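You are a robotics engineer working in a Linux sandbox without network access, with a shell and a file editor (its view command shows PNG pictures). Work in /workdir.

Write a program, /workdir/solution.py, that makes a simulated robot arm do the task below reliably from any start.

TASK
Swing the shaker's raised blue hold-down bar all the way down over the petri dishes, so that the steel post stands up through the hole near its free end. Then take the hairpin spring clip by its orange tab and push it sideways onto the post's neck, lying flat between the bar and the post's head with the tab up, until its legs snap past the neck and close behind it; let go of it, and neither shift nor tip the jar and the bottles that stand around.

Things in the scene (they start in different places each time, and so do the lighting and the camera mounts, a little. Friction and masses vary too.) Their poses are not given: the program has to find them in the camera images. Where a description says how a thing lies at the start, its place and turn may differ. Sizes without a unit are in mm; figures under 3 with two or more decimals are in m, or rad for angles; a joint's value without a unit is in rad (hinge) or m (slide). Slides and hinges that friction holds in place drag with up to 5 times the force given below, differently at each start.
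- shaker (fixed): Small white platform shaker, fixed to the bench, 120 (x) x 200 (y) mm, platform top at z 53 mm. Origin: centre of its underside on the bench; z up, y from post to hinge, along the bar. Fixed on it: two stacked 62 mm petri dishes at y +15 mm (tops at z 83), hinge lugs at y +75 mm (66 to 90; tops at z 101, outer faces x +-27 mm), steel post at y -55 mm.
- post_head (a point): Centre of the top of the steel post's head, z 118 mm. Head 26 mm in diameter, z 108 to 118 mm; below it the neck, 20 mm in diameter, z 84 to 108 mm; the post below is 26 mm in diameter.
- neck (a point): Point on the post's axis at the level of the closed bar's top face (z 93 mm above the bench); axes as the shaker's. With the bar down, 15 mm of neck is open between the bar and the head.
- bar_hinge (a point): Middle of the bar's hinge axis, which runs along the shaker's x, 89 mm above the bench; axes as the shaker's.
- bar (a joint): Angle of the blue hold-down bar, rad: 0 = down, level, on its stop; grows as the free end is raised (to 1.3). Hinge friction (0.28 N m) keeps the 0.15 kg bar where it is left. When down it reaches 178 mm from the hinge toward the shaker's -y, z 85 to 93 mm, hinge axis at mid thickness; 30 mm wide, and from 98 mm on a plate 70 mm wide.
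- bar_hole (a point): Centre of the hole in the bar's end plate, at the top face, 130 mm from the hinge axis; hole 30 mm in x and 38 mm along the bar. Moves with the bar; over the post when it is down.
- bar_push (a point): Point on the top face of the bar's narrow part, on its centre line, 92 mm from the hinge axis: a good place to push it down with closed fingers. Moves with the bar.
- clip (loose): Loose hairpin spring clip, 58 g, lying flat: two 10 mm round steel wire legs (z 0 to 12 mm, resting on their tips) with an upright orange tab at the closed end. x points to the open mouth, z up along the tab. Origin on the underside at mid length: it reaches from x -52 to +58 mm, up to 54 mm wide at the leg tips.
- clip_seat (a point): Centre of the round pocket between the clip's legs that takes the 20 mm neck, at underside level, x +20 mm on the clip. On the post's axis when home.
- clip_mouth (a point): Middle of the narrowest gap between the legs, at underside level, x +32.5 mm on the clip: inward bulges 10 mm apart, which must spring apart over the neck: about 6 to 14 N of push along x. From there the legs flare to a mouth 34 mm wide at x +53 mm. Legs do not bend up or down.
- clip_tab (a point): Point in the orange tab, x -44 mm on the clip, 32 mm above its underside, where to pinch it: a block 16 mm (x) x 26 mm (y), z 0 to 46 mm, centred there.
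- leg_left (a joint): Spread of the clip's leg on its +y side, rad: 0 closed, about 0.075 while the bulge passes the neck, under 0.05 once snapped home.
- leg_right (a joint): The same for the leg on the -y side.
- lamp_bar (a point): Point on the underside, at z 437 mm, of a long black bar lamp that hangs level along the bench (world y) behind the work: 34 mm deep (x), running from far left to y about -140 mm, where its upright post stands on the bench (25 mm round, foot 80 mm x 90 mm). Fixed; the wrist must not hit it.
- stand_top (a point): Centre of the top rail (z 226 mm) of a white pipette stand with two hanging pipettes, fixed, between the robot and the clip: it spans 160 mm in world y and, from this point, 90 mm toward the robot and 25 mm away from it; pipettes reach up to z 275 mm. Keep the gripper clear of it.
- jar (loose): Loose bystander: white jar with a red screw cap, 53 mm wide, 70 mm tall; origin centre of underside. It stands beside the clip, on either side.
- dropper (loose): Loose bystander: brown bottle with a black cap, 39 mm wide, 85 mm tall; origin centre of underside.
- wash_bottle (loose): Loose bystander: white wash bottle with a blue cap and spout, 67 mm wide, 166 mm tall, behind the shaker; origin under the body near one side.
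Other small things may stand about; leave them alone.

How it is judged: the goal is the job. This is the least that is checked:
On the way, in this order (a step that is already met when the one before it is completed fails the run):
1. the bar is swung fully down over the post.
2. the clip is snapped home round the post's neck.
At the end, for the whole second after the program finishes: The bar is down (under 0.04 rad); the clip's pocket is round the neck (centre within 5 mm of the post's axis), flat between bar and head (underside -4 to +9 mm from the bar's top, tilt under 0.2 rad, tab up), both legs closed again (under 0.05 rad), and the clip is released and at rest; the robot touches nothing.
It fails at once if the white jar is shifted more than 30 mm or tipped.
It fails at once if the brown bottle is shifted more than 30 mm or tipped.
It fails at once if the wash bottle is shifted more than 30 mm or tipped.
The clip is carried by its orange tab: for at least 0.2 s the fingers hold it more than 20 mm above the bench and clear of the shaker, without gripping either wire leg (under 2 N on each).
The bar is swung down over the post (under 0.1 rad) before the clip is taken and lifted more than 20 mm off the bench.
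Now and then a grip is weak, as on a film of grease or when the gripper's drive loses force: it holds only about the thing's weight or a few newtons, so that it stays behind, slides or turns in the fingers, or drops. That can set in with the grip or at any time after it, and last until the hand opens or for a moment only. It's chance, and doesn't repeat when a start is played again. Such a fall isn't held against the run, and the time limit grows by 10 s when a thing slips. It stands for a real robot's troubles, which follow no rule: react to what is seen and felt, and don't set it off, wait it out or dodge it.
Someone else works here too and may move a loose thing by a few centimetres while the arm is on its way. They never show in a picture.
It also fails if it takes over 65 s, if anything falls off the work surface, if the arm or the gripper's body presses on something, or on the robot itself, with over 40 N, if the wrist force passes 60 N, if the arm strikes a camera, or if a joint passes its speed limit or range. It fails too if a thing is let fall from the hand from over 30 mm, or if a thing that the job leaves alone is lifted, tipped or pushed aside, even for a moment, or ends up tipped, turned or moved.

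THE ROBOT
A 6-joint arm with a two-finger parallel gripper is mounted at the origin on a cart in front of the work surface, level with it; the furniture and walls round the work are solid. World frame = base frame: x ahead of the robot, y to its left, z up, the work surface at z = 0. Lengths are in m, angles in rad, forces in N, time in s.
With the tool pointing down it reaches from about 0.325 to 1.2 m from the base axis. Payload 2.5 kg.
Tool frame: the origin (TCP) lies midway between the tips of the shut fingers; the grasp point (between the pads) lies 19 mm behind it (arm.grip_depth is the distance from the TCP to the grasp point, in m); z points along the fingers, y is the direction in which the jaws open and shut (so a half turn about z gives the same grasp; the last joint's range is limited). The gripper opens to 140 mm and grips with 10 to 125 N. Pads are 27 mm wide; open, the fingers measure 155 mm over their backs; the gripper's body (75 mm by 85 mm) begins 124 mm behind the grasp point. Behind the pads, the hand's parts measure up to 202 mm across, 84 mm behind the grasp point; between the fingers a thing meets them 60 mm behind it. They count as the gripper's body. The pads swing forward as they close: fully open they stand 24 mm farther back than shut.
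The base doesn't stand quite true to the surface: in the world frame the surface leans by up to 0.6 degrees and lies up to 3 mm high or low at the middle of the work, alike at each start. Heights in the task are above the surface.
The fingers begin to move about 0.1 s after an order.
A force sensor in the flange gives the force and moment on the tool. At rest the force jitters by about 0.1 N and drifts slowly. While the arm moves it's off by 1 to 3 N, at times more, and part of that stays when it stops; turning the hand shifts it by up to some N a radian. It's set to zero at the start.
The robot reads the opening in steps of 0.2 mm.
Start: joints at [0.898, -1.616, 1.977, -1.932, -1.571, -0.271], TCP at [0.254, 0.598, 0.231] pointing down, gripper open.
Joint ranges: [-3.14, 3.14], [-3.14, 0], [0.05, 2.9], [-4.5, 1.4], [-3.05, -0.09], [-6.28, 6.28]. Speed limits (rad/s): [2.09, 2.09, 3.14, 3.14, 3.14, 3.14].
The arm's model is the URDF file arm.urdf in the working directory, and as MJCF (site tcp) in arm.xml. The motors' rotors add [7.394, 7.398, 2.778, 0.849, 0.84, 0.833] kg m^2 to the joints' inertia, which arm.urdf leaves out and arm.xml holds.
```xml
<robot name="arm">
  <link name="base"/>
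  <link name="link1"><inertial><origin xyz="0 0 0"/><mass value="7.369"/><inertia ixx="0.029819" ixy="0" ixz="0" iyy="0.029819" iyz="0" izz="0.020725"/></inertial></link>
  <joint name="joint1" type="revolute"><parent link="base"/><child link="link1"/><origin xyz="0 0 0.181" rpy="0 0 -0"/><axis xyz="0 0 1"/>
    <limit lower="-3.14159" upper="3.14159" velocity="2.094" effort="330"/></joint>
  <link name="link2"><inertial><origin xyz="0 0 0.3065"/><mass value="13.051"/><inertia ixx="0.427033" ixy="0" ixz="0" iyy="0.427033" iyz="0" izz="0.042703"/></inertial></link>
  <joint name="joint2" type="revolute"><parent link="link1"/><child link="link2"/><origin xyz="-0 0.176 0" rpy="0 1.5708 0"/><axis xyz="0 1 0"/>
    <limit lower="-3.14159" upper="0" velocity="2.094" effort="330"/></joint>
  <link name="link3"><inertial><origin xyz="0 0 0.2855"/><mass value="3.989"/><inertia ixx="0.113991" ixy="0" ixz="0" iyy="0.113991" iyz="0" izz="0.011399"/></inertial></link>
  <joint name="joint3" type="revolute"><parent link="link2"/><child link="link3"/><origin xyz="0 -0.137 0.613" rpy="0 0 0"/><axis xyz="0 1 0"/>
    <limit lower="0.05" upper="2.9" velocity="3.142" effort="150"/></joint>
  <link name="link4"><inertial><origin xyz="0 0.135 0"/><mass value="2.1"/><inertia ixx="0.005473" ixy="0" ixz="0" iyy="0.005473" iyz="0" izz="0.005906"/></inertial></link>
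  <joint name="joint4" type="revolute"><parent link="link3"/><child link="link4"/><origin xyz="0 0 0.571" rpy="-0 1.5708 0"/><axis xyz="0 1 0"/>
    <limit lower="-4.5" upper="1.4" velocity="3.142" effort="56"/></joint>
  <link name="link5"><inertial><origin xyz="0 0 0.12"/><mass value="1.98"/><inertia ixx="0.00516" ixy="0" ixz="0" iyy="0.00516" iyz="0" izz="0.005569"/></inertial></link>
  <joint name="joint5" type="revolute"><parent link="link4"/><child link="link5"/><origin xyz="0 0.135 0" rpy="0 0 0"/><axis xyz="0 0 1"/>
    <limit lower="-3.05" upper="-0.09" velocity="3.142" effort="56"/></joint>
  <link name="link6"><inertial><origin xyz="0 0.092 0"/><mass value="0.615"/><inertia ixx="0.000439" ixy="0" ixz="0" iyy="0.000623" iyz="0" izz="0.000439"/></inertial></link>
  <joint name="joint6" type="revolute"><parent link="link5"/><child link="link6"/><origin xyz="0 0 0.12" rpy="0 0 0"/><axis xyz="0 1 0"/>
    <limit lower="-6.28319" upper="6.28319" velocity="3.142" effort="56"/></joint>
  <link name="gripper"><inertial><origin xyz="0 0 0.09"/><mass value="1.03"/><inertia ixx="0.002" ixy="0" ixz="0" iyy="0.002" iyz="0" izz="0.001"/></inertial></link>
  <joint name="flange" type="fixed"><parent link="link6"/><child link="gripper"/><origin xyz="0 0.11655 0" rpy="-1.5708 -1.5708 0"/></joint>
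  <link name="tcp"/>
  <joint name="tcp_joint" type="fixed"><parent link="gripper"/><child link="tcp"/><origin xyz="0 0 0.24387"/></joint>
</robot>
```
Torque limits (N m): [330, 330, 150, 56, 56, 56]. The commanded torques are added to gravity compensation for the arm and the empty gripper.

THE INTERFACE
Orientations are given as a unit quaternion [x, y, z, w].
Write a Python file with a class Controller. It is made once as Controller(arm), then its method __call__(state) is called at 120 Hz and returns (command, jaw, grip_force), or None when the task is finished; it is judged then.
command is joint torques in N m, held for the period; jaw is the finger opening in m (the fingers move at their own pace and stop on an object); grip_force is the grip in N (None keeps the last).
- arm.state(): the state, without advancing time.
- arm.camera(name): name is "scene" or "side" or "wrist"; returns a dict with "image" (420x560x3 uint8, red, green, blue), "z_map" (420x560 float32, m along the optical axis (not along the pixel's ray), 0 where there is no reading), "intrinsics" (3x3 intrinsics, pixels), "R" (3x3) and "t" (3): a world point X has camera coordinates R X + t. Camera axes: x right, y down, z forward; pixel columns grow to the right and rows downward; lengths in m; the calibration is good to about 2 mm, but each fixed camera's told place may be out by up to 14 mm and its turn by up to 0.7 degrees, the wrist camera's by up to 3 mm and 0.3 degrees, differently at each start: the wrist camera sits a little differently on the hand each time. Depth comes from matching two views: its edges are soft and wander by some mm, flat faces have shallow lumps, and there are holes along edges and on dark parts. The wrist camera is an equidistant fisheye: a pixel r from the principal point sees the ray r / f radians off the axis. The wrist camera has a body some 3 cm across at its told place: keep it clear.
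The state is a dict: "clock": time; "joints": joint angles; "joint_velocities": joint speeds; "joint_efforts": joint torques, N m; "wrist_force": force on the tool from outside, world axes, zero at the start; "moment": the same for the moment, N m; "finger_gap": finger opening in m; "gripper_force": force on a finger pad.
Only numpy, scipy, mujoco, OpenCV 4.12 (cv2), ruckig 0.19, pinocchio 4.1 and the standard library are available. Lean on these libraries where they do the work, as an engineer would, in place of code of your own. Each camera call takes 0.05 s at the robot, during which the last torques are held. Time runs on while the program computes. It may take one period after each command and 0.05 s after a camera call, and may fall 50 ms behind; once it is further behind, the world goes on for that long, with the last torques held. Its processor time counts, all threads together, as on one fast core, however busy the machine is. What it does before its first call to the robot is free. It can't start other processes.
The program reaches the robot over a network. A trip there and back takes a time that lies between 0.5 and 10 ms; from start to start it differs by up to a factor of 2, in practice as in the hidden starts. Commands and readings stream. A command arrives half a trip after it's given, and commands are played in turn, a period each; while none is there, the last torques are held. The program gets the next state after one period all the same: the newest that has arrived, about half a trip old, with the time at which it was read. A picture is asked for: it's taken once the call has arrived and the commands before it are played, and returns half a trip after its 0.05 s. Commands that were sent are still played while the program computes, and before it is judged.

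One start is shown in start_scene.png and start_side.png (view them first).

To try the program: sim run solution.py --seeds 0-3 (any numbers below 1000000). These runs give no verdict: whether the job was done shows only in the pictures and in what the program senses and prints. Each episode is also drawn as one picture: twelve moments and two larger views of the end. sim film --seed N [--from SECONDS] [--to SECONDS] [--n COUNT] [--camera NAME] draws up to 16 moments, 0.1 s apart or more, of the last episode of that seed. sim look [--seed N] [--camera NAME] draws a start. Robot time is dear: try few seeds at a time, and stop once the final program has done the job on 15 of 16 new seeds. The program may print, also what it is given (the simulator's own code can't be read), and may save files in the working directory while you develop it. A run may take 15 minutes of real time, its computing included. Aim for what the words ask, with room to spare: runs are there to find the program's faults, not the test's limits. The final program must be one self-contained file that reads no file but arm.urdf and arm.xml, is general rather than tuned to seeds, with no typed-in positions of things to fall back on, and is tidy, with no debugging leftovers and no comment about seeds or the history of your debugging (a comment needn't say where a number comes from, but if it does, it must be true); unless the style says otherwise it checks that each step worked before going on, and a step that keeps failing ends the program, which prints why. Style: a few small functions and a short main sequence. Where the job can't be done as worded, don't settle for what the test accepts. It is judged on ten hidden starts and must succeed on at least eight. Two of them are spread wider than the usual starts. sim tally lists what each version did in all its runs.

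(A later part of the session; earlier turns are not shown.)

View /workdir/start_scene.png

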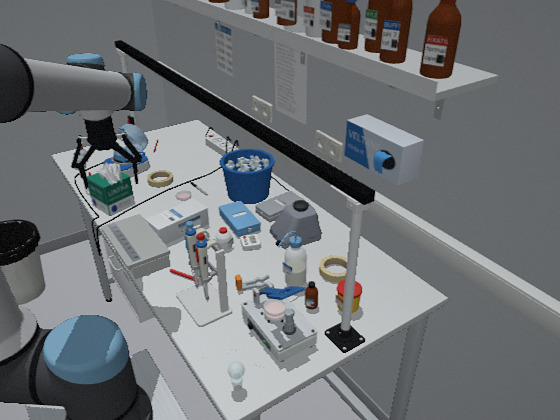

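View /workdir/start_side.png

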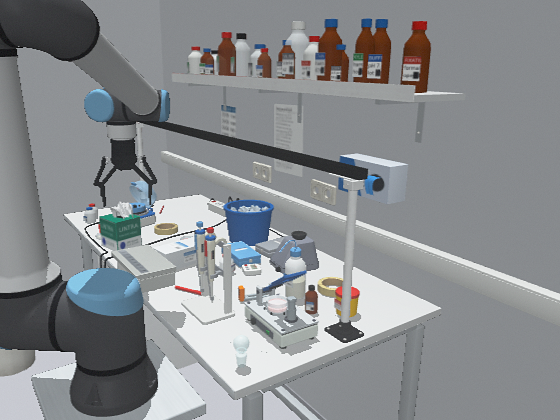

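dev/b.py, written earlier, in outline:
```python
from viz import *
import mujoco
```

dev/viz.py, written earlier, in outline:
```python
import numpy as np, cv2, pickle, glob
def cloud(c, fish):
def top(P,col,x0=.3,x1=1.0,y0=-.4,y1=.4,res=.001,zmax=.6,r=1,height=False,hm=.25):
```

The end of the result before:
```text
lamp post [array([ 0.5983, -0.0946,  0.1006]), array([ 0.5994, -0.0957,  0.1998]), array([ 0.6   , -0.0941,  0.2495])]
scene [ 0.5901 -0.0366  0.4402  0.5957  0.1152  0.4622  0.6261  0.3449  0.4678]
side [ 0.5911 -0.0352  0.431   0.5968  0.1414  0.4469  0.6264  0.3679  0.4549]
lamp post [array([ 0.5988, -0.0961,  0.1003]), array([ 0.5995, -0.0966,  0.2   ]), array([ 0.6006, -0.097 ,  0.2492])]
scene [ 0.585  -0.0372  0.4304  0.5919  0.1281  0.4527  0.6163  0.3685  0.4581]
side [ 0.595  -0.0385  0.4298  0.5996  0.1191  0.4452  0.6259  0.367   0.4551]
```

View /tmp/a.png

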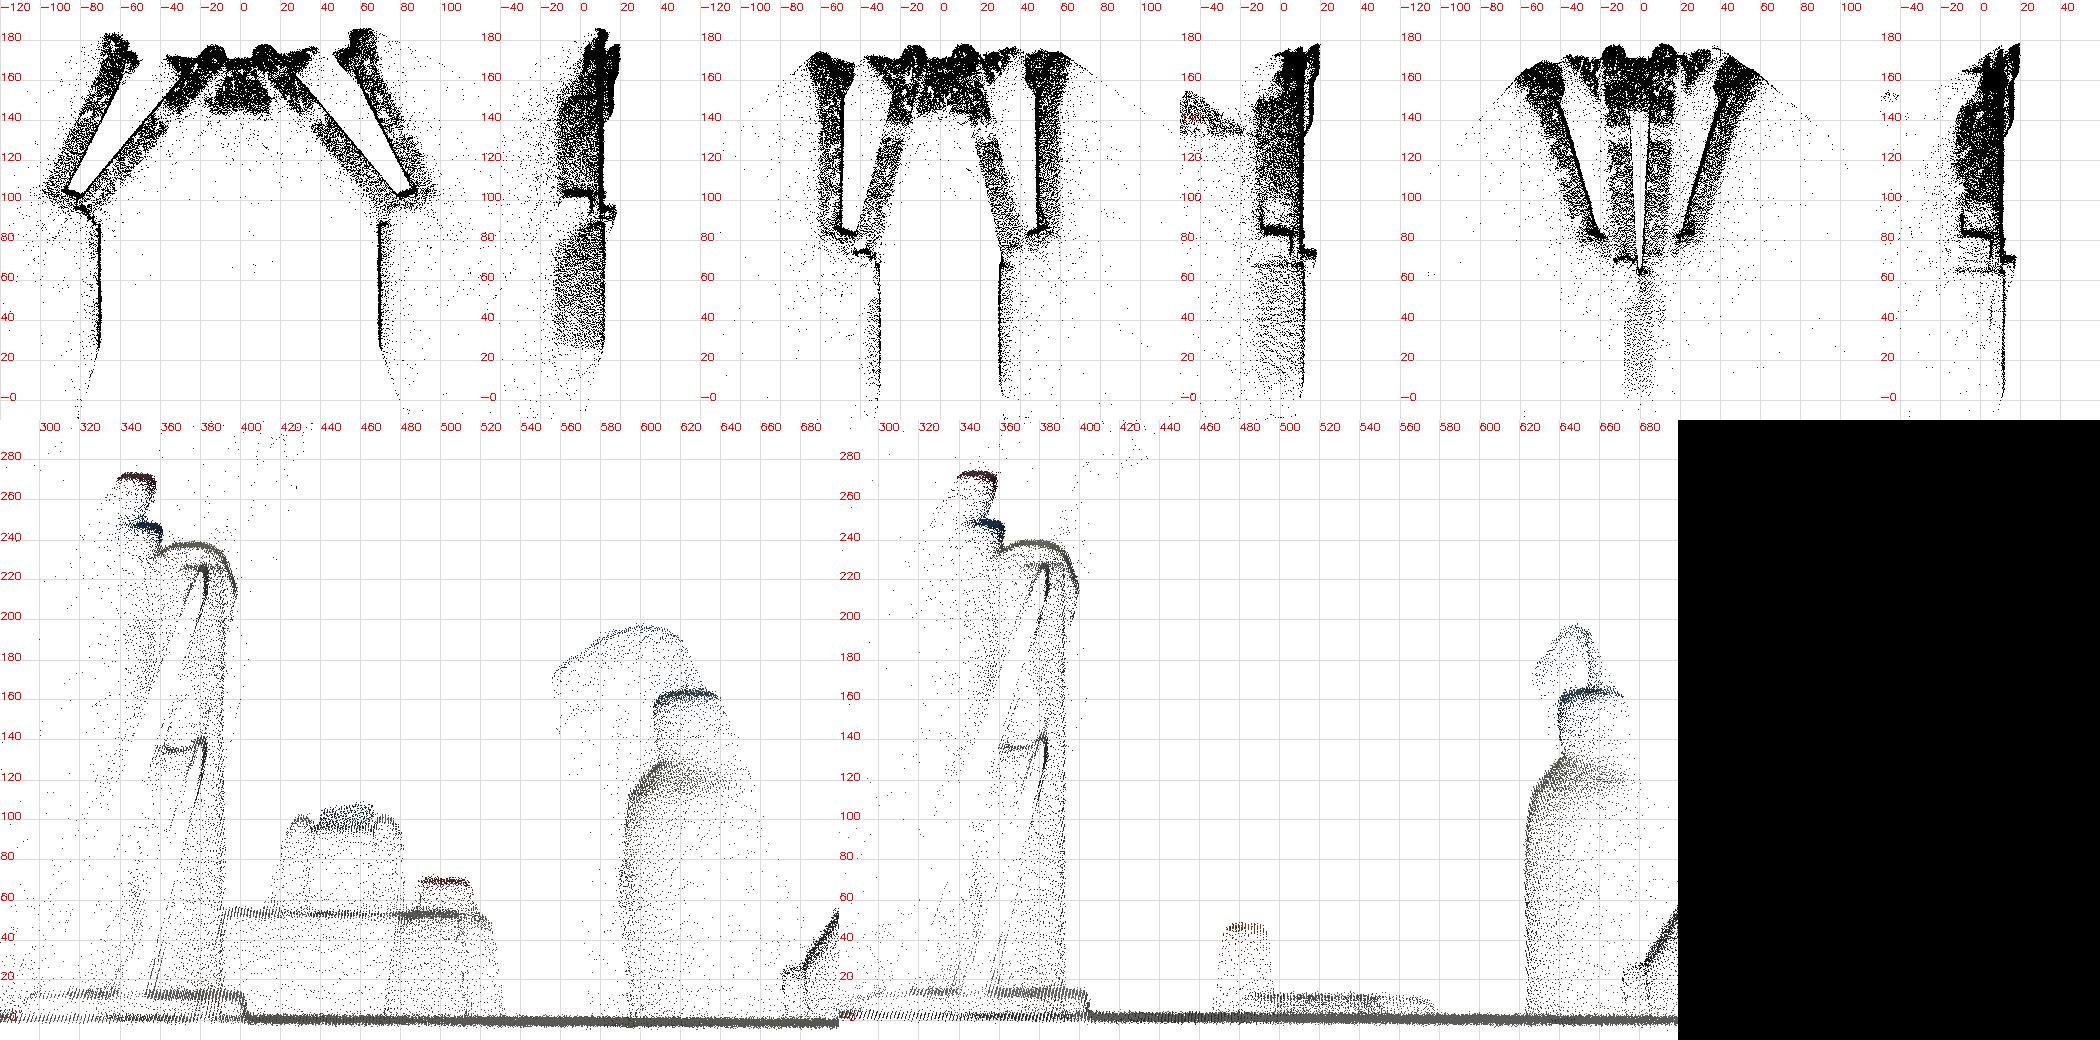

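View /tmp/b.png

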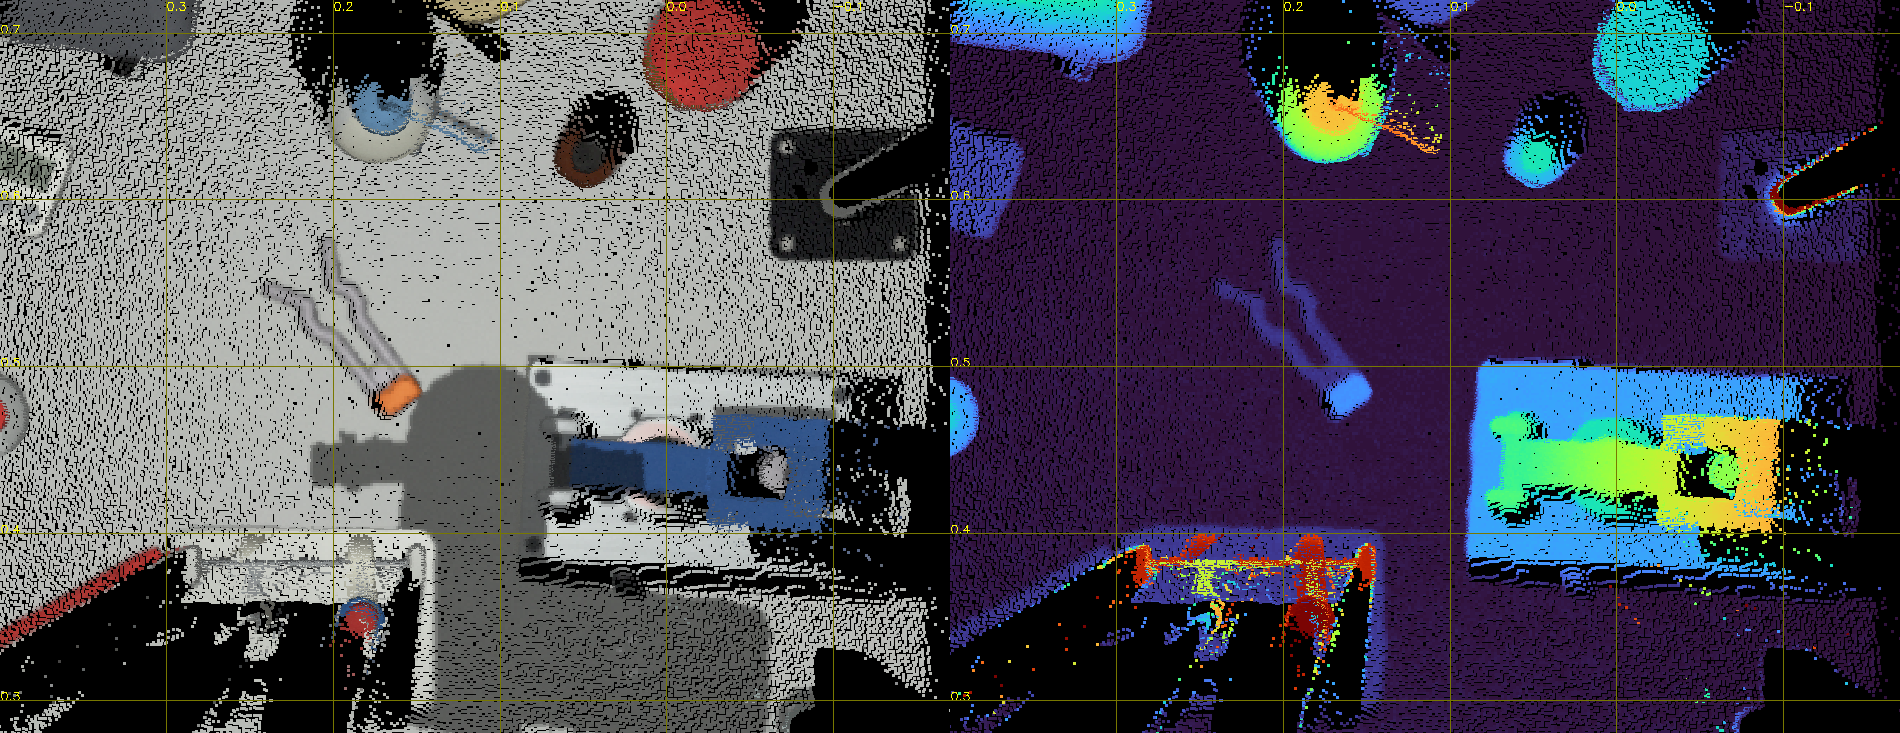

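```bash
cd /workdir/dev; cat > c.py <<'E'
from b import *
out=[]
for f in fs:
    fx,sh,L=pickle.load(open(f,'rb'))
    c=sh[1];P,ok=cloud(c,1);hsv=cv2.cvtColor(c['image'],cv2.COLOR_RGB2HSV)
    h,s,v=hsv.transpose(2,0,1)
    for name,mk in [('orange',(h>=6)&(h<=24)&(s>110)&(v>50)),('blue',(h>=100)&(h<=120)&(s>90)&(v>30))]:
      n,lab,st,ce=cv2.connectedComponentsWithStats((mk&ok).astype(np.uint8))
      for i in range(1,n):
        if st[i,4]>40: print(name,st[i,4],np.median(P[lab==i],0),np.percentile(hsv[lab==i],[10,50,90],axis=0).T.ravel())
    mk=(h>=11)&(h<=18)&(s>130)&ok&(abs(P[...,2]-.046)<.004)&(P[...,0]<.56)&(P[...,1]>.1)
    t=P[mk].mean(0);Q=P[ok];C=c['image'][ok][:,::-1];k=np.hypot(*(Q-t)[:,:2].T)<.115;Q=Q[k];C=C[k]
    z0=np.median(Q[:,2]);leg=Q[(Q[:,2]>z0+.007)&(Q[:,2]<z0+.014)]-t
    a=np.arctan2(leg[:,1],leg[:,0]);hh,e=np.histogram(a,18,(-np.pi/2,np.pi/2));a0=e[hh.argmax()]+.087
    for _ in range(4): k=(abs(a-a0)<.33)&(np.hypot(leg[:,0],leg[:,1])>.03);a0=np.arctan2(*leg[k].mean(0)[[1,0]])
    R=np.array([[np.cos(a0),-np.sin(a0),0],[np.sin(a0),np.cos(a0),0],[0,0,1]]);T=(Q-[t[0],t[1],z0])@R-[.044,0,0]
    k=T[:,2]>.006;k2=abs(T[:,1])<.03
    out.append(np.vstack([scat(T[k],0,1,(-.06,-.04),(.07,.04),0,.0002),scat(T[k2],0,2,(-.06,-.005),(.07,.055),0,.0002)]))
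cv2.imwrite('/tmp/a.png',cv2.erode(np.hstack(out),np.ones((2,2))))
E
python c.py
```

View /tmp/a.png

```text
orange 189 [0.4502 0.3797 0.0443] [ 10.   11.   11.  139.8 176.  181.  105.8 180.  205. ]
orange 438 [-0.33   -0.8199 -0.0946] [ 20.  22.  22. 129. 140. 149.  69.  72.  86.]
blue 44 [0.8209 0.7342 0.0246] [106.  107.  108.  119.6 155.5 168.7  60.   63.5 110.4]
blue 6826 [0.6839 0.592  0.0345] [103. 104. 108. 100. 107. 158.  56. 153. 162.]
blue 59 [0.4948 0.5727 0.0498] [103.8 104.  106.  101.  117.  127.2  68.8  71.   72. ]
blue 3736 [0.4596 0.0279 0.1522] [109. 110. 110. 105. 111. 115. 114. 119. 121.]
blue 123 [0.4464 0.6064 0.071 ] [104. 105. 105.  94. 108. 124. 135. 139. 144.]
blue 58 [0.2937 0.8328 0.0291] [114.  116.  117.  100.7 140.  159.3  61.   62.   67. ]
blue 349 [0.3535 0.188  0.247 ] [107. 107. 109. 123. 154. 159.  89. 124. 128.]
blue 731 [0.3523 0.2488 0.2588] [103. 106. 107. 103. 123. 169.  90. 126. 155.]
orange 431 [0.6729 0.0064 0.0355] [ 17.  22.  23. 155. 170. 179.  83.  87.  89.]
orange 332 [0.6189 0.058  0.0595] [  8.   9.  11. 147. 167. 181.  52.  69.  75.]
orange 181 [0.4832 0.1631 0.0454] [ 10.  11.  12. 146. 178. 185.  95. 192. 226.]
orange 444 [-0.3309 -0.821  -0.0974] [ 21.  23.  24. 142. 152. 162.  73.  76.  78.]
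blue 7210 [0.6826 0.588  0.0358] [104. 104. 107. 110. 114. 168.  59. 146. 182.]
blue 810 [0.6514 0.17   0.1636] [103. 104. 104. 105. 112. 114.  84. 153. 168.]
blue 68 [0.4981 0.5712 0.0499] [103.  104.  106.   97.  114.  129.2  62.   64.   66. ]
blue 3235 [ 0.4399 -0.0333  0.1381] [108. 108. 109. 157. 162. 165. 133. 140. 147.]
blue 146 [0.4469 0.6061 0.0728] [104.  105.  105.   94.  111.  126.  144.  149.  156.5]
blue 55 [0.2966 0.8299 0.0322] [114.  115.  117.  118.6 137.  152.   56.4  59.   61. ]
blue 722 [0.3543 0.2458 0.2588] [103. 106. 107. 108. 124. 172.  84. 133. 164.]
blue 377 [0.3545 0.1871 0.248 ] [107.  107.  108.  131.  169.  174.   82.2 130.  142. ]
/workdir/dev/c.py:15: RuntimeWarning: Mean of empty slice.
  for _ in range(4): k=(abs(a-a0)<.33)&(np.hypot(leg[:,0],leg[:,1])>.03);a0=np.arctan2(*leg[k].mean(0)[[1,0]])
numpy/_core/_methods.py:136: RuntimeWarning: invalid value encountered in divide
  ret = um.true_divide(
/workdir/dev/b.py:10: RuntimeWarning: invalid value encountered in cast
  i=((hi[1]-P[:,b])/res).astype(int);j=((P[:,a]-lo[0])/res).astype(int);k=(i>=0)&(i<H)&(j>=0)&(j<W);im[i[k],j[k]]=col[k] if np.ndim(col) else col
```

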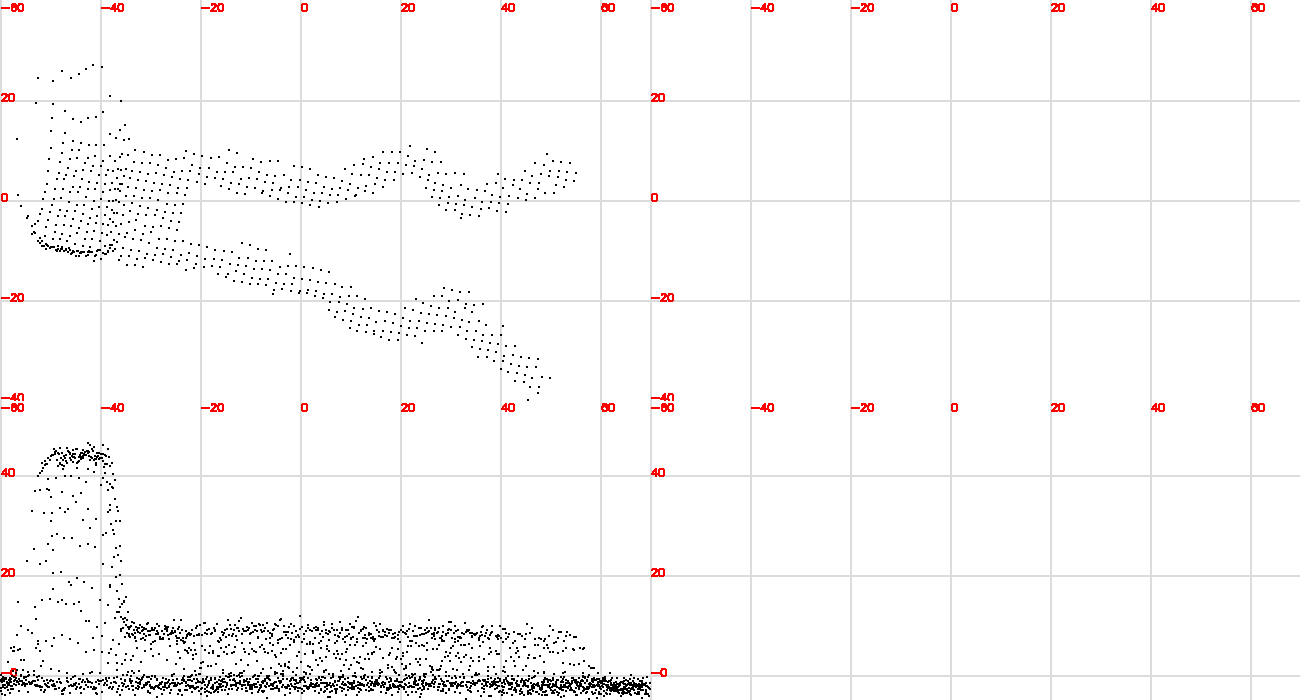

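```bash
cd /workdir; cat > solution.py <<'E'
"""Swing the shaker's hold-down bar over the post and lock it with the hairpin clip.

A hand pose is (x, y, z, yaw, lean): the TCP's place, the heading of the hand's camera side and
its pitch about the jaw axis (positive: the wrist leans toward the camera side). The hand's frame
has x toward the camera, y along the jaws and z up the fingers, like the frame of a held clip.
Everything that takes time is a generator that yields one joint torque command per period.
"""
import itertools
import os

import cv2
import mujoco
import numpy as np
import ruckig
from scipy.optimize import least_squares
from scipy.spatial import cKDTree
from scipy.spatial.transform import Rotation

DT = 1 / 120
KP = np.array([2200., 2600., 1200., 450., 400., 350.])
KD = np.array([190., 210., 95., 28., 26., 24.])
KI = 4 * KP
VISCOUS = np.array([4.1, 3.6, 1.4, .5, .5, .5])
METRIC = np.array([1, 1, 1, .22, .4])      # path length per unit of each pose coordinate
UP = np.array([0, 0, 1., 0, 0])
HIGH = .32                                 # TCP height that clears all that stands on the bench
JAW_OPEN, GRIP = .052, 90.

# The shaker, in its own frame.
PLATFORM_Z, BAR_TOP, HEAD_TOP = .053, .093, .118
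HINGE, NECK = np.array([0, .075, .089]), np.array([0, -.055, BAR_TOP])
PAD_HALF = .0135

# The clip, in its own frame.
TAB, TAB_HALF = np.array([-.044, 0, .023]), np.array([.008, .013, .023])
PINCH = np.array([-.044, 0, .034])
SEAT = np.array([.020, 0, 0])
RUN_UP = .044                              # from the seat to where the head clears the leg tips
WIRE_RADIUS = .005
LEG_X, LEG_Y = [-.030, .004, .016, .023, .0325, .053], [.007, .0095, .015, .015, .010, .022]


class Failed(Exception):
    """The job cannot be finished."""


class Retry(Exception):
    """This try with the clip went wrong; another may work."""


# ---------------------------------------------------------------- geometry

def frame(place, yaw=0., pitch=0., roll=0.):
    T = np.eye(4)
    T[:3, :3], T[:3, 3] = Rotation.from_euler("ZYX", [yaw, pitch, roll]).as_matrix(), place
    return T


def hand_frame(pose):
    return frame(pose[:3], pose[3], pose[4])


def apply(T, points):
    return points @ T[:3, :3].T + T[:3, 3]


def local(T, points):
    return (points - T[:3, 3]) @ T[:3, :3]


def heading(T, near=0.):
    """Yaw of a frame, taken from its y axis so that it holds at any pitch."""
    return near + (np.arctan2(-T[0, 1], T[1, 1]) - near + np.pi) % (2 * np.pi) - np.pi


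def pitch_of(T):
    return np.arctan2(-T[2, 0], T[2, 2])


def pose_putting(point, place, yaw, lean):
    """The hand pose that puts a point of the hand's frame at a place in the world."""
    return np.r_[place - apply(frame(np.zeros(3), yaw, lean), point), yaw, lean]


def wire(count, outward=0.):
    """Points along the centre lines of both legs, or beside them."""
    x = np.linspace(LEG_X[0], LEG_X[-1], count)
    y = np.interp(x, LEG_X, LEG_Y) + outward
    return np.c_[np.r_[x, x], np.r_[y, -y], np.full(2 * count, .006)]


WIRE, WIRE_TREE = wire(14), cKDTree(wire(170))
BESIDE_WIRE = np.vstack([wire(8, .013), [[x, 0, .006] for x in (.017, .021, .046, .053)]])


# ---------------------------------------------------------------- seeing

class View:
    """One picture, as world points with colour masks."""

    def __init__(self, shot, fisheye):
        self.K, self.R, self.t = shot["intrinsics"], shot["R"], shot["t"]
        self.eye = -self.R.T @ self.t
        depth = shot["z_map"]
        rows, cols = np.indices(depth.shape, np.float32)
        x, y = (cols - self.K[0, 2]) / self.K[0, 0], (rows - self.K[1, 2]) / self.K[1, 1]
        if fisheye:
            angle = np.hypot(x, y) + 1e-9
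            x, y = x * np.tan(angle) / angle, y * np.tan(angle) / angle
        self.range = (depth * np.sqrt(1 + x * x + y * y)).astype(np.float32)
        self.points = (np.dstack([x * depth, y * depth, depth]) - self.t) @ self.R
        self.z, self.valid = self.points[..., 2], depth > 0
        hue, sat, val = cv2.split(cv2.cvtColor(shot["image"], cv2.COLOR_RGB2HSV))
        self.blue = self.valid & (hue >= 106) & (hue <= 116) & (sat > 80) & (val > 30)
        self.orange = self.valid & (hue >= 7) & (hue <= 17) & (sat > 110) & (val > 60)

    def blobs(self, mask, least):
        """The point sets of a mask's connected parts, largest first."""
        joined = cv2.dilate(mask.astype(np.uint8), np.ones((3, 3), np.uint8))
        labels = cv2.connectedComponents(joined)[1][mask]
        sizes, points = np.bincount(labels), self.points[mask]
        return [points[labels == i] for i in np.argsort(-sizes) if sizes[i] >= least]

    def room_behind(self, points, ranges=None):
        """How far the wrist camera sees past each point; NaN where it has no reading."""
        ranges = self.range if ranges is None else ranges
        p = points @ self.R.T + self.t
        off = np.hypot(p[..., 0], p[..., 1]) + 1e-9
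        scale = np.arctan2(off, p[..., 2]) / off
        col = np.rint(self.K[0, 2] + self.K[0, 0] * scale * p[..., 0]).astype(int)
        row = np.rint(self.K[1, 2] + self.K[1, 1] * scale * p[..., 1]).astype(int)
        inside = (row >= 0) & (row < ranges.shape[0]) & (col >= 0) & (col < ranges.shape[1])
        seen = np.where(inside, ranges[row * inside, col * inside], 0)
        return np.where(seen > 0, seen - np.linalg.norm(p, axis=-1), np.nan)


def spot_bar(views):
    """Rough place of the bar from the fixed cameras: the largest blue thing that starts at hinge height."""
    blobs = [b for v in views for b in v.blobs(v.blue & (v.z > 0) & (v.z < .3), 25)
             if .075 < np.percentile(b[:, 2], 10) < .19 and np.median(b[:, 2]) > .10]
    if not blobs:
        raise Failed("the blue bar is not in sight")
    return np.median(max(blobs, key=len), axis=0)


def find_shaker(view, near):
    """The shaker's frame, from its platform's outline, and the bar's angle."""
    close = view.valid & (np.linalg.norm(view.points[..., :2] - near[:2], axis=-1) < .22)
    level = (close & (abs(view.z - PLATFORM_Z) < .009)).astype(np.uint8)
    level = cv2.morphologyEx(level, cv2.MORPH_CLOSE, np.ones((3, 3), np.uint8))
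    level = cv2.morphologyEx(level, cv2.MORPH_OPEN, np.ones((5, 5), np.uint8)) > 0
    parts = view.blobs(level & close & (abs(view.z - PLATFORM_Z) < .009), 300)
    for count in (3, 2, 1):                # the bar may cut the platform's picture in pieces
        for chosen in itertools.combinations(parts[:5], count):
            top = np.vstack(chosen)
            centre, size, degrees = cv2.minAreaRect(top[:, :2].astype(np.float32))
            if abs(min(size) - .120) > .008 or abs(max(size) - .200) > .010:
                continue
            yaw = np.radians(degrees) + (np.pi / 2 if size[0] > size[1] else 0)
            yaw = (yaw + np.pi / 2) % np.pi - np.pi / 2       # the hinge is the end on the left
            shaker = frame(np.r_[centre, np.median(top[:, 2]) - PLATFORM_Z], yaw)
            bar = local(shaker, view.points[view.blue & close]) - HINGE
            radius = np.hypot(bar[:, 1], bar[:, 2])
            on_bar = (abs(bar[:, 0]) < .035) & (radius > .07) & (radius < .18) & (bar[:, 1] < 0)
            if on_bar.sum() > 200:
                angles = np.arctan2(bar[on_bar, 2], -bar[on_bar, 1]) - .004 / radius[on_bar]
                return shaker, np.median(angles)
    raise Failed("the shaker is not in sight")


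def find_neck(view, shaker):
    """The post's axis at the level of the closed bar's top, from the top of its head."""
    p = local(shaker, view.points[view.valid]) - NECK
    head = p[(np.hypot(p[:, 0], p[:, 1]) < .025) & (abs(p[:, 2] + BAR_TOP - HEAD_TOP) < .008)]
    if len(head) < 100:
        raise Failed("the post's head is not in sight")
    top = np.percentile(head[:, 2], 70)
    centre = head[head[:, 2] > top - .0025].mean(0)
    return apply(shaker, NECK + [centre[0], centre[1], top + BAR_TOP - HEAD_TOP])


def clip_score(view, clips):
    """For a stack of clip frames: how well the picture shows wire on the legs and none beside them."""
    def room(model):
        return view.room_behind(model @ clips[:, :3, :3].transpose(0, 2, 1) + clips[:, None, :3, 3])
    on, beside = room(WIRE) + WIRE_RADIUS, room(BESIDE_WIRE) + WIRE_RADIUS
    return (abs(on - .001) < .005).mean(1) * (1 - (abs(beside) < .005).mean(1))


def refine_clip(view, clip, tab):
    """Fit the clip's shape to the orange points and to the points on the legs."""
    points = view.points[view.valid & ~view.orange]
    points = local(clip, points[np.abs(points - clip[:3, 3]).max(1) < .07])
    tab, eye = local(clip, tab[::1 + len(tab) // 200]), local(clip, view.eye)
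    eye, move = eye / np.linalg.norm(eye), np.zeros(6)

    def moved(move, p):
        return Rotation.from_rotvec(move[3:]).apply(p) + move[:3]

    def misfit(move, legs):
        out = abs(moved(move, tab) - TAB) - TAB_HALF
        off_tab = np.linalg.norm(np.maximum(out, 0), axis=1) + np.minimum(out.max(1), 0)
        return np.r_[off_tab, WIRE_TREE.query(moved(move, legs))[0] - WIRE_RADIUS]

    for reach in (.005, .003):
        p = moved(move, points)
        distance, nearest = WIRE_TREE.query(p, distance_upper_bound=WIRE_RADIUS + reach)
        facing = (p - WIRE_TREE.data[nearest % WIRE_TREE.n]) @ eye > .3 * distance
        legs = points[facing][::1 + facing.sum() // 300]
        move = least_squares(misfit, move, args=(legs,), loss="soft_l1", f_scale=.001,
                             x_scale=[1, 1, 1, 20, 20, 20], max_nfev=8).x
    T = np.eye(4)
    T[:3, :3], T[:3, 3] = Rotation.from_rotvec(move[3:]).as_matrix(), move[:3]
    return clip @ np.linalg.inv(T)


def find_clip(view, turns):
    """The clip's frame, searched among the given rotations about each orange blob, or None."""
    best, R = (.3, None, None), turns.as_matrix()
    for tab in view.blobs(view.orange & (view.z > -.02) & (view.range < .8), 30)[:6]:
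        low, high = np.percentile(tab[::1 + len(tab) // 150] @ R, [6, 94], axis=1)
        facing = (view.eye - tab.mean(0)) @ R > 0
        whole = high - low > 1.5 * TAB_HALF
        centre = np.where(whole & (TAB_HALF < .02), (low + high) / 2,
                          np.where(facing, high - TAB_HALF, low + TAB_HALF))
        clips = np.tile(np.eye(4), (len(R), 1, 1))
        clips[:, :3, :3], clips[:, :3, 3] = R, np.einsum("nij,nj->ni", R, centre - TAB)
        scores = clip_score(view, clips)
        if scores.max() > best[0]:
            best = scores.max(), clips[scores.argmax()], tab
    if best[1] is None:
        return None
    clip = refine_clip(view, *best[1:])
    return clip if clip_score(view, clip[None])[0] > .45 else None


LYING = Rotation.from_euler("ZYX", [[yaw, pitch, roll] for yaw in np.arange(0, 2 * np.pi, .05)
                                    for pitch, roll in ((0, 0), (-.14, 1.57), (-.14, -1.57), (.36, 3.14))])


def turns_in_hand(pose):
    return Rotation.from_euler("ZYX", [[pose[3], pitch, 0] for pitch in np.arange(-.6, 1.6, .03)])


# ---------------------------------------------------------------- keeping clear

def hand_spheres(gap):
    """Spheres (x, y, z, radius) in the hand's frame that cover the hand, its camera and the wrist."""
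    spheres = [(.0725, 0, .223, .022), (.05, 0, .235, .02)]
    spheres += [(0, 0, z, r) for z, r in ((.185, .05), (.22, .048), (.26, .048), (.30, .05), (.34, .052), (.38, .052))]
    for side in (-1, 1):
        spheres += [(x, side * (gap / 2 + .004), z, .007) for x in (-.008, .008) for z in (.007, .025, .043, .06)]
        spheres += [(0, side * y, z, .019) for y, z in zip(np.linspace(gap / 2 + .017, .05, 5), np.linspace(.088, .168, 5))]
    return np.array(spheres)


def clip_spheres(held):
    return np.c_[apply(held, wire(6)), np.full(12, .007)]


class Obstacles:
    """What the wrist camera has seen standing on the bench, and the lamp above it."""

    def __init__(self):
        self.seen, self.lamp = np.zeros((0, 3)), np.zeros((0, 3))

    def add_lamp(self, view, pose):
        """The lamp bar runs along y over its post, the only thing on the bench taller than the pipettes."""
        post = view.points[self.beyond_hand(view) & (view.z > .29) & (view.z < .42)]
        post = post[(post[:, 0] > pose[0]) & (post[:, 0] < pose[0] + .35)]
        if len(post) < 50:
            raise Failed("the lamp's post is not in sight")
        x, y = np.median(post[:, :2], axis=0) + [.006, 0]
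        self.lamp = np.array(list(itertools.product((x - .017, x + .017), np.arange(y - .04, y + .9, .01), (.437, .452, .467))))

    @staticmethod
    def beyond_hand(view):
        hand = (view.valid & (view.range < .25) & (view.z > view.eye[2] - .245)).astype(np.uint8)
        return view.valid & (cv2.dilate(hand, np.ones((13, 13), np.uint8)) == 0)

    def update(self, view, clip=None):
        """Add what the view shows; forget what it sees through, and the clip itself."""
        nearest = cv2.erode(np.where(view.valid, view.range, np.float32(9)), np.ones((5, 5), np.uint8))
        kept = self.seen[~(view.room_behind(self.seen, nearest * view.valid) > .012)]
        new = view.points[::2, ::2][(self.beyond_hand(view) & (view.z > .02) & (view.range < .75))[::2, ::2]]
        points = np.vstack([kept, new])
        if clip is not None:
            p = local(clip, points)
            tab = (np.hypot(p[:, 0] - TAB[0], p[:, 1]) < .035) & (abs(p[:, 2] - TAB[2]) < .029)
            points = points[~tab & (WIRE_TREE.query(p, distance_upper_bound=.011)[0] > .011)]
        cells = np.floor(points / .005).astype(int) @ [1, 1000, 1000000]
        self.seen = points[np.unique(cells, return_index=True)[1]]
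        self.tree = cKDTree(np.vstack([self.seen, self.lamp]), balanced_tree=False)

    def cost(self, way, spheres):
        """How much a way through poses crowds the obstacles, and its least clearance."""
        steps = np.linalg.norm(np.diff(way, axis=0) * METRIC, axis=1)
        along = np.r_[0, np.cumsum(steps)]
        samples = np.linspace(0, along[-1], 3 + int(along[-1] / .015))
        poses = np.array([np.interp(samples, along, column) for column in np.transpose(way)]).T
        R = Rotation.from_euler("ZY", poses[:, 3:]).as_matrix()
        centres = spheres[:, :3] @ R.transpose(0, 2, 1) + poses[:, None, :3]
        clearance = (self.tree.query(centres, distance_upper_bound=.08)[0] - spheres[:, 3]).min(1)
        crowding = np.maximum(1 - clearance / .025, 0) ** 3
        return crowding.max() + crowding.mean() * along[-1] / .1, clearance.min()


# ---------------------------------------------------------------- moving

class Robot:
    """Joint servo that follows hand poses."""

    def __init__(self, arm):
        self.arm = arm
        self.model = mujoco.MjModel.from_xml_path("arm.xml")
        self.model.opt.gravity[:] = 0      # the robot compensates gravity itself
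        self.data = mujoco.MjData(self.model)
        self.obstacles = Obstacles()
        self.state = self.pose = self.q = None
        self.speed, self.integral, self.speed_error = np.zeros((3, 6))
        self.force = np.zeros(3)
        self.jaw, self.grip = 0., GRIP

    def kinematics(self, q):
        """The hand's frame and Jacobian."""
        self.data.qpos[:] = q
        mujoco.mj_kinematics(self.model, self.data)
        mujoco.mj_comPos(self.model, self.data)
        T, J = np.eye(4), np.zeros((6, 6))
        T[:3, :3], T[:3, 3] = self.data.site_xmat[0].reshape(3, 3) * [1, -1, -1], self.data.site_xpos[0]
        mujoco.mj_jacSite(self.model, self.data, J[:3], J[3:], 0)
        return T, J

    def hand(self):
        return self.kinematics(self.state["joints"])[0]

    def solve(self, pose, q):
        goal = hand_frame(pose)
        for _ in range(2):
            T, J = self.kinematics(q)
            turn = Rotation.from_matrix(goal[:3, :3] @ T[:3, :3].T).as_rotvec()
            q = q + np.linalg.solve(J, np.r_[goal[:3, 3] - T[:3, 3], turn])
        return q

    def sense(self, state):
        self.state = state
        self.force = self.force + .3 * (state["wrist_force"] - self.force)
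        if self.pose is None:
            T = self.hand()
            self.pose = np.r_[T[:3, 3], heading(T), 0]
            self.q = self.solve(self.pose, state["joints"])

    def servo(self, pose):
        """One period's torques: inverse dynamics plus PID, smoothed so as not to ring the joints' flexure."""
        q = self.solve(pose, self.q)
        speed = (q - self.q) / DT
        self.data.qvel[:], self.data.qacc[:] = speed, np.clip((speed - self.speed) / DT, -8, 8)
        mujoco.mj_inverse(self.model, self.data)
        error, speed_error = self.q - self.state["joints"], self.speed - self.state["joint_velocities"]
        damping = KD * (speed_error + self.speed_error) / 2
        self.integral = self.integral + error * DT
        self.pose, self.q, self.speed, self.speed_error = pose, q, speed, speed_error
        return self.data.qfrc_inverse + VISCOUS * speed + KP * error + damping + KI * self.integral

    def wait(self, seconds):
        for _ in range(round(seconds / DT)):
            yield self.servo(self.pose)

    def follow(self, poses, speed, stop=None):
        """Move along a smooth line of poses; brake and return True as soon as stop() holds."""
        poses = np.vstack([self.pose, poses])
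        along = np.r_[0, np.cumsum(np.linalg.norm(np.diff(poses, axis=0) * METRIC, axis=1))]
        planner, order, now = ruckig.Ruckig(1, DT), ruckig.InputParameter(1), ruckig.OutputParameter(1)
        order.target_position, order.max_velocity = [along[-1]], [speed]
        order.max_acceleration, order.max_jerk = [.9], [10.]
        stopped, moving = False, along[-1] > 1e-5
        while moving:
            if not stopped and stop and stop():
                stopped, order.control_interface, order.max_jerk = True, ruckig.ControlInterface.Velocity, [40.]
            moving = planner.update(order, now) == ruckig.Result.Working
            now.pass_to_input(order)
            yield self.servo(np.array([np.interp(now.new_position[0], along, c) for c in poses.T]))
        return stopped

    def pressing(self, limit):
        """A test for the wrist force having changed by more than the limit from now."""
        rest = self.force
        return lambda: np.linalg.norm(self.force - rest) > limit

    def travel(self, goal, speed=.3, held=None, stop=None):
        """Go to a pose, directly or by the one via pose that best keeps clear of the obstacles."""
        spheres = hand_spheres(max(self.jaw, self.state["finger_gap"]))
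        if held is not None:
            spheres = np.vstack([spheres, clip_spheres(held)])
        low = np.minimum(self.pose, goal) - [.05, .02, 0, 0, .1]
        high = np.maximum(self.pose, goal) + [.05, .02, .05, 0, .1]
        vias = np.random.default_rng(0).uniform(low, high, (100, 5))
        best = (np.inf, 0, None)
        for count, way in enumerate([[goal]] + [[via, goal] for via in vias]):
            if count > 50:                 # the later tries look round the best via so far
                way[0] = best[2][0] + .25 * (way[0] - (low + high) / 2)
            crowding, clearance = self.obstacles.cost([self.pose] + way, spheres)
            length = np.linalg.norm(np.diff([self.pose] + way, axis=0) * METRIC, axis=1).sum()
            if crowding + length + .05 * len(way) < best[0]:
                best = crowding + length + .05 * len(way), clearance, way
            if count == 0 and crowding < .08:
                break
            yield self.servo(self.pose)
        if best[1] < -.003:
            raise Failed("there is no clear way for the hand")
        for pose in best[2]:
            if (yield from self.follow(pose, speed, stop)):
                return True
        return False

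    def fingers(self, gap):
        """Order an opening and wait until the fingers rest."""
        self.jaw = gap
        yield from self.wait(.2)
        for _ in range(20):
            before = self.state["finger_gap"]
            yield from self.wait(.06)
            if abs(self.state["finger_gap"] - before) < .0003:
                break

    def look(self):
        yield from self.wait(.15)
        view = View(self.arm.camera("wrist"), fisheye=True)
        yield from self.wait(.05)
        return view


# ---------------------------------------------------------------- the job

def over_shaker(shaker):
    return np.r_[apply(shaker, np.array([-.01, .08, HIGH])), heading(shaker) - np.pi / 2, 0]


def survey_shaker(robot):
    """Spot the bar from afar, go over it, and measure the shaker and the lamp."""
    yield from robot.wait(.15)
    bar = spot_bar([View(robot.arm.camera(name), fisheye=False) for name in ("scene", "side")])
    yield from robot.wait(.1)
    yield from robot.follow(np.r_[robot.pose[:2], HIGH, robot.pose[3:]], .3)
    yield from robot.follow(np.r_[bar[:2] + [-.02, .08], HIGH, -np.pi / 2, 0], .45)
    view = yield from robot.look()
    robot.obstacles.add_lamp(view, robot.pose)
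    return find_shaker(view, bar)


def lower_bar(robot, shaker, angle):
    """Push the bar round its hinge with the front edge of the shut fingers until it meets its stop."""
    def at(angle, off=0.):
        edge = HINGE + Rotation.from_euler("x", -angle).apply([0, -.094, .004 + off])
        return np.r_[apply(shaker, edge + [0, PAD_HALF, 0]), heading(shaker) - np.pi / 2, 0]

    for _ in range(3):
        start = at(angle + .17)
        yield from robot.follow(np.r_[start[:2], HIGH, start[3:]], .3)
        yield from robot.follow(start, .25, robot.pressing(12))
        hard = robot.pressing(24)
        arc = np.linspace(angle + .17, .07, 200)
        if not (yield from robot.follow([at(a) for a in arc], .07, hard)):
            yield from robot.follow(at(0, -.008), .012, hard)
        yield from robot.follow(robot.pose + .03 * UP, .15)
        yield from robot.follow(over_shaker(shaker) - .06 * UP, .3)
        view = yield from robot.look()
        shaker, angle = find_shaker(view, shaker[:3, 3])
        if angle < .025:
            robot.obstacles.update(view)
            return shaker
    raise Failed(f"the bar does not go down (still at {angle:.2f} rad)")


def search_clip(robot, shaker):
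    """Look for the clip from above, along the bench to the left of the shaker."""
    for left in (.23, .05, .38):
        x = robot.obstacles.lamp[0, 0] - .16
        yield from robot.travel(np.array([x, shaker[1, 3] + left, HIGH, 0, 0]))
        view = yield from robot.look()
        clip = find_clip(view, LYING)
        robot.obstacles.update(view, clip)
        if clip is not None:
            return clip
    raise Failed("the clip is not in sight")


def grasp_pose(robot, clip):
    """The pinch across the tab, leaning as far as it takes to keep the hand clear."""
    if clip[2, 2] < .9:
        raise Failed("the clip has fallen over")
    point, yaw = np.array([0, 0, robot.arm.grip_depth]), heading(clip, near=-.5)
    poses = [pose_putting(point, apply(clip, PINCH), yaw, lean) for lean in np.linspace(-.3, .3, 13)]
    spheres = hand_spheres(JAW_OPEN)
    return min(poses, key=lambda p: robot.obstacles.cost([p + .075 * UP, p], spheres)[0] + .5 * abs(p[4]))


def grasp_clip(robot, clip):
    """Close in on the tab, looking again on the way in case it has been moved, and pinch it."""
    robot.jaw = JAW_OPEN
    for _ in range(4):
        grasp = grasp_pose(robot, clip)
        yield from robot.travel(grasp + .06 * UP)
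        view = yield from robot.look()
        expected, clip = clip, find_clip(view, LYING)
        if clip is None:
            raise Retry("the clip is no longer there")
        robot.obstacles.update(view, clip)
        if np.linalg.norm(apply(clip, WIRE) - apply(expected, WIRE), axis=1).max() < .012:
            break
    else:
        raise Retry("the clip keeps moving")
    grasp = pose_putting(np.array([0, 0, robot.arm.grip_depth]), apply(clip, PINCH), heading(clip, grasp[3]), grasp[4])
    yield from robot.follow(grasp + .045 * UP, .1)
    if (yield from robot.follow(grasp, .06, robot.pressing(8))):
        raise Retry("the fingers met something on the way down")
    yield from robot.fingers(0)
    if abs(robot.state["finger_gap"] - 2 * TAB_HALF[1]) > .004:
        raise Retry("the fingers did not close on the tab")
    return np.linalg.inv(robot.hand()) @ clip


def check_hold(robot, held):
    """Look at the clip in the hand; return the view and the clip's frame in the hand."""
    view = yield from robot.look()
    clip = find_clip(view, turns_in_hand(robot.pose))
    if clip is None or robot.state["finger_gap"] < .02:
        raise Retry("the clip slipped out of the fingers")
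    now = np.linalg.inv(robot.hand()) @ clip
    if np.linalg.norm((apply(now, WIRE) - apply(held, WIRE))[:, [0, 2]], axis=1).max() > .007:
        raise Retry("the clip slipped in the fingers")
    return view, now


def pose_on_bar(shaker, neck, held, short):
    """The hand pose that lays the held clip on the bar, mouth to the post, its seat this far short of it."""
    yaw = heading(shaker) - np.pi / 2 - heading(held)
    return pose_putting(apply(held, SEAT), neck + short * shaker[:3, 1], yaw, -pitch_of(held))


def carry_clip(robot, shaker, held):
    """Lift the clip and take it to above the bar, on the hinge's side of the post."""
    def lost():
        return robot.state["finger_gap"] < .022

    yield from robot.follow(robot.pose + .015 * UP, .08)
    _, held = yield from check_hold(robot, held)
    yield from robot.follow(robot.pose + .045 * UP, .15, lost)
    _, held = yield from check_hold(robot, held)
    yield from robot.travel(pose_on_bar(shaker, apply(shaker, NECK), held, RUN_UP + .005) + .04 * UP, .2, held, lost)
    return held


def snap_clip(robot, shaker, held):
    """Lay the clip on the bar by touch and push it onto the neck."""
    view, held = yield from check_hold(robot, held)
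    neck = find_neck(view, shaker)
    start = pose_on_bar(shaker, neck, held, RUN_UP)
    yield from robot.follow(np.r_[start[:2], robot.pose[2], start[3:]], .08)
    if (yield from robot.follow(start + .006 * UP, .06, robot.pressing(8))):
        raise Retry("the clip met something above the bar")
    yield from robot.wait(.15)
    yield from robot.follow(start - .005 * UP, .01, robot.pressing(3.5))
    level = robot.hand()[2, 3] + .0007
    view, held = yield from check_hold(robot, held)
    neck = find_neck(view, shaker)
    for short, speed in ((RUN_UP, .03), (0, .03)):
        goal = pose_on_bar(shaker, neck, held, short)
        goal[2] = level
        yield from robot.follow(goal, speed, robot.pressing(30))
    yield from robot.wait(.3)


def let_go(robot):
    yield from robot.fingers(JAW_OPEN)
    yield from robot.follow(robot.pose + .06 * UP, .15)


def is_home(view, shaker, clip):
    off = apply(clip, SEAT) - find_neck(view, shaker)
    return np.hypot(*off[:2]) < .0035 and -.003 < off[2] < .006 and clip[2, 2] > np.cos(.12)


def job(robot):
    shaker, angle = yield from survey_shaker(robot)
    shaker = yield from lower_bar(robot, shaker, angle)
    clip = None
    for _ in range(5):
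        try:
            if clip is None:
                clip = yield from search_clip(robot, shaker)
            held = yield from grasp_clip(robot, clip)
            held = yield from carry_clip(robot, shaker, held)
            yield from snap_clip(robot, shaker, held)
        except Retry as trouble:
            print(f"{robot.state['clock']:.1f} s: {trouble}")
        yield from let_go(robot)
        view = yield from robot.look()
        clip = find_clip(view, LYING)
        if clip is not None and np.linalg.norm(clip[:3, 3] - apply(shaker, NECK)) < .04 and is_home(view, shaker, clip):
            print("done: the bar is down and the clip is home")
            return
    raise Failed("the clip would not go home")


class Controller:
    def __init__(self, arm):
        self.robot = Robot(arm)
        self.job = job(self.robot)

    def __call__(self, state):
        self.robot.sense(state)
        try:
            return next(self.job), self.robot.jaw, self.robot.grip
        except StopIteration:
            return None
        except Failed as reason:
            print(f"stopped: {reason}")
            return None
E
cat > dev/t1.py <<'E'
import sys,time; sys.path.insert(0,'/workdir')
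from solution import *
from viz import pickle,glob
np.set_printoptions(precision=4,suppress=True,linewidth=200)
for f in sorted(glob.glob('../data/start*')):
    d=pickle.load(open(f,'rb')); vs=[View(d[n],False) for n in ('scene','side')]
    print(spot_bar(vs),[(len(b),np.round(np.median(b,0),2).tolist()) for v in vs for b in v.blobs(v.blue & (v.z > 0) & (v.z < .3), 25) if .075 < np.percentile(b[:, 2], 10) < .19])
for f in sorted(glob.glob('../data/ex_*')):
    fx,sh,L=pickle.load(open(f,'rb'));bar=spot_bar([View(fx[n],False) for n in fx])
    for c in sh:
        t=time.process_time();v=View(c,True);t1=time.process_time()
        try: s,a=find_shaker(v,bar);print(s[:3,3],heading(s),a)
        except Failed as e: print(e)
        t2=time.process_time();cl=find_clip(v,LYING);t3=time.process_time()
        if cl is not None: print('  clip',apply(cl,TAB),Rotation.from_matrix(cl[:3,:3]).as_euler('ZYX'),clip_score(v,cl[None]))
        o=Obstacles()
        try:o.add_lamp(v,[.44]);print('  lamp',o.lamp[0])
        except Failed as e: print(e)
        o.update(v,cl);t4=time.process_time();o.cost([np.array([.45,.2,.3,0,0]),np.array([.5,.25,.05,1,0])],hand_spheres(.05));print('  t',np.diff([t,t1,t2,t3,t4,time.process_time()]),len(o.seen))
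E
cd dev; OMP_NUM_THREADS=1 OPENBLAS_NUM_THREADS=1 python t1.py
```

```text
[ 0.4369 -0.0302  0.1292] [(475, [0.44, -0.03, 0.13]), (158, [0.44, -0.04, 0.13])]
[ 0.4634 -0.0165  0.1783] [(163, [0.46, -0.03, 0.21]), (45, [0.44, 1.06, 0.08]), (292, [0.46, -0.02, 0.18]), (46, [0.48, 0.06, 0.09])]
[0.4621 0.0223 0.157 ] [(336, [0.46, 0.02, 0.16]), (64, [0.45, 0.06, 0.11])]
[ 0.4554 -0.0087  0.1784] [(59, [0.42, -0.02, 0.19]), (245, [0.46, -0.01, 0.18])]
[0.4704 0.0088 0.1328] [(439, [0.47, 0.01, 0.13]), (121, [0.46, -0.0, 0.15])]
[ 0.4725 -0.0174  0.1778] [(45, [0.45, -0.02, 0.19]), (141, [0.47, -0.02, 0.18])]
[0.4717 0.0067 0.2027] [(141, [0.46, -0.01, 0.22]), (299, [0.47, 0.01, 0.2]), (56, [0.48, 0.06, 0.11])]
[0.456  0.0195 0.1535] [(260, [0.46, 0.02, 0.15]), (147, [0.45, 0.02, 0.15])]
[ 0.4583  0.0458 -0.0003] 0.10196318365434598 0.5692870647296506
  clip [0.4492 0.3861 0.0231] [ 0.0206  0.0107 -0.0341] [1.]
  lamp [ 0.5882 -0.1347  0.437 ]
  t [0.0227 0.0226 0.0791 0.0186 0.002 ] 7378
[ 0.4579  0.0458 -0.0003] 0.09280051966727942 0.5682056601514882
  clip [0.4492 0.3858 0.0231] [ 0.0127  0.0059 -0.0038] [1.]
the lamp's post is not in sight
  t [0.018  0.0159 0.0496 0.0218 0.0021] 8043
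[ 0.461   0.0494 -0.0001] 0.1047931168853129 0.5604279477191125
  lamp [ 0.5883 -0.1338  0.437 ]
  t [0.0165 0.0179 0.0722 0.0145 0.0027] 6412
[ 0.4608  0.0486 -0.0002] 0.10226506960866333 0.5634666944285006
  lamp [ 0.59   -0.1324  0.437 ]
  t [0.0229 0.0176 0.017  0.014  0.0024] 6126
[ 0.4385 -0.0118  0.0007] -0.05528189790786442 0.4446557463496056
  clip [0.483  0.1617 0.024 ] [ 0.6547  0.0077 -0.0051] [1.]
  lamp [ 0.5895 -0.1368  0.437 ]
  t [0.0174 0.0178 0.0867 0.0166 0.0029] 7559
[ 0.438  -0.0144  0.0006] -0.04853251559922267 0.4528879934918374
  clip [0.4828 0.1604 0.0236] [0.667  0.0016 0.0162] [1.]
the lamp's post is not in sight
  t [0.0174 0.0195 0.082  0.021  0.0021] 8128
[ 0.438  -0.0103  0.0007] -0.04874223953506629 0.4468674041001597
  lamp [ 0.5861 -0.1348  0.437 ]
  t [0.0201 0.0193 0.0251 0.0161 0.0028] 6642
[ 0.4381 -0.0102  0.0007] -0.04520822476853148 0.4466331353587264
  clip [0.4823 0.1629 0.0242] [ 0.6722 -0.0002 -0.0088] [0.8571]
  lamp [ 0.5886 -0.1342  0.437 ]
  t [0.0193 0.0189 0.0736 0.012  0.002 ] 6397
```

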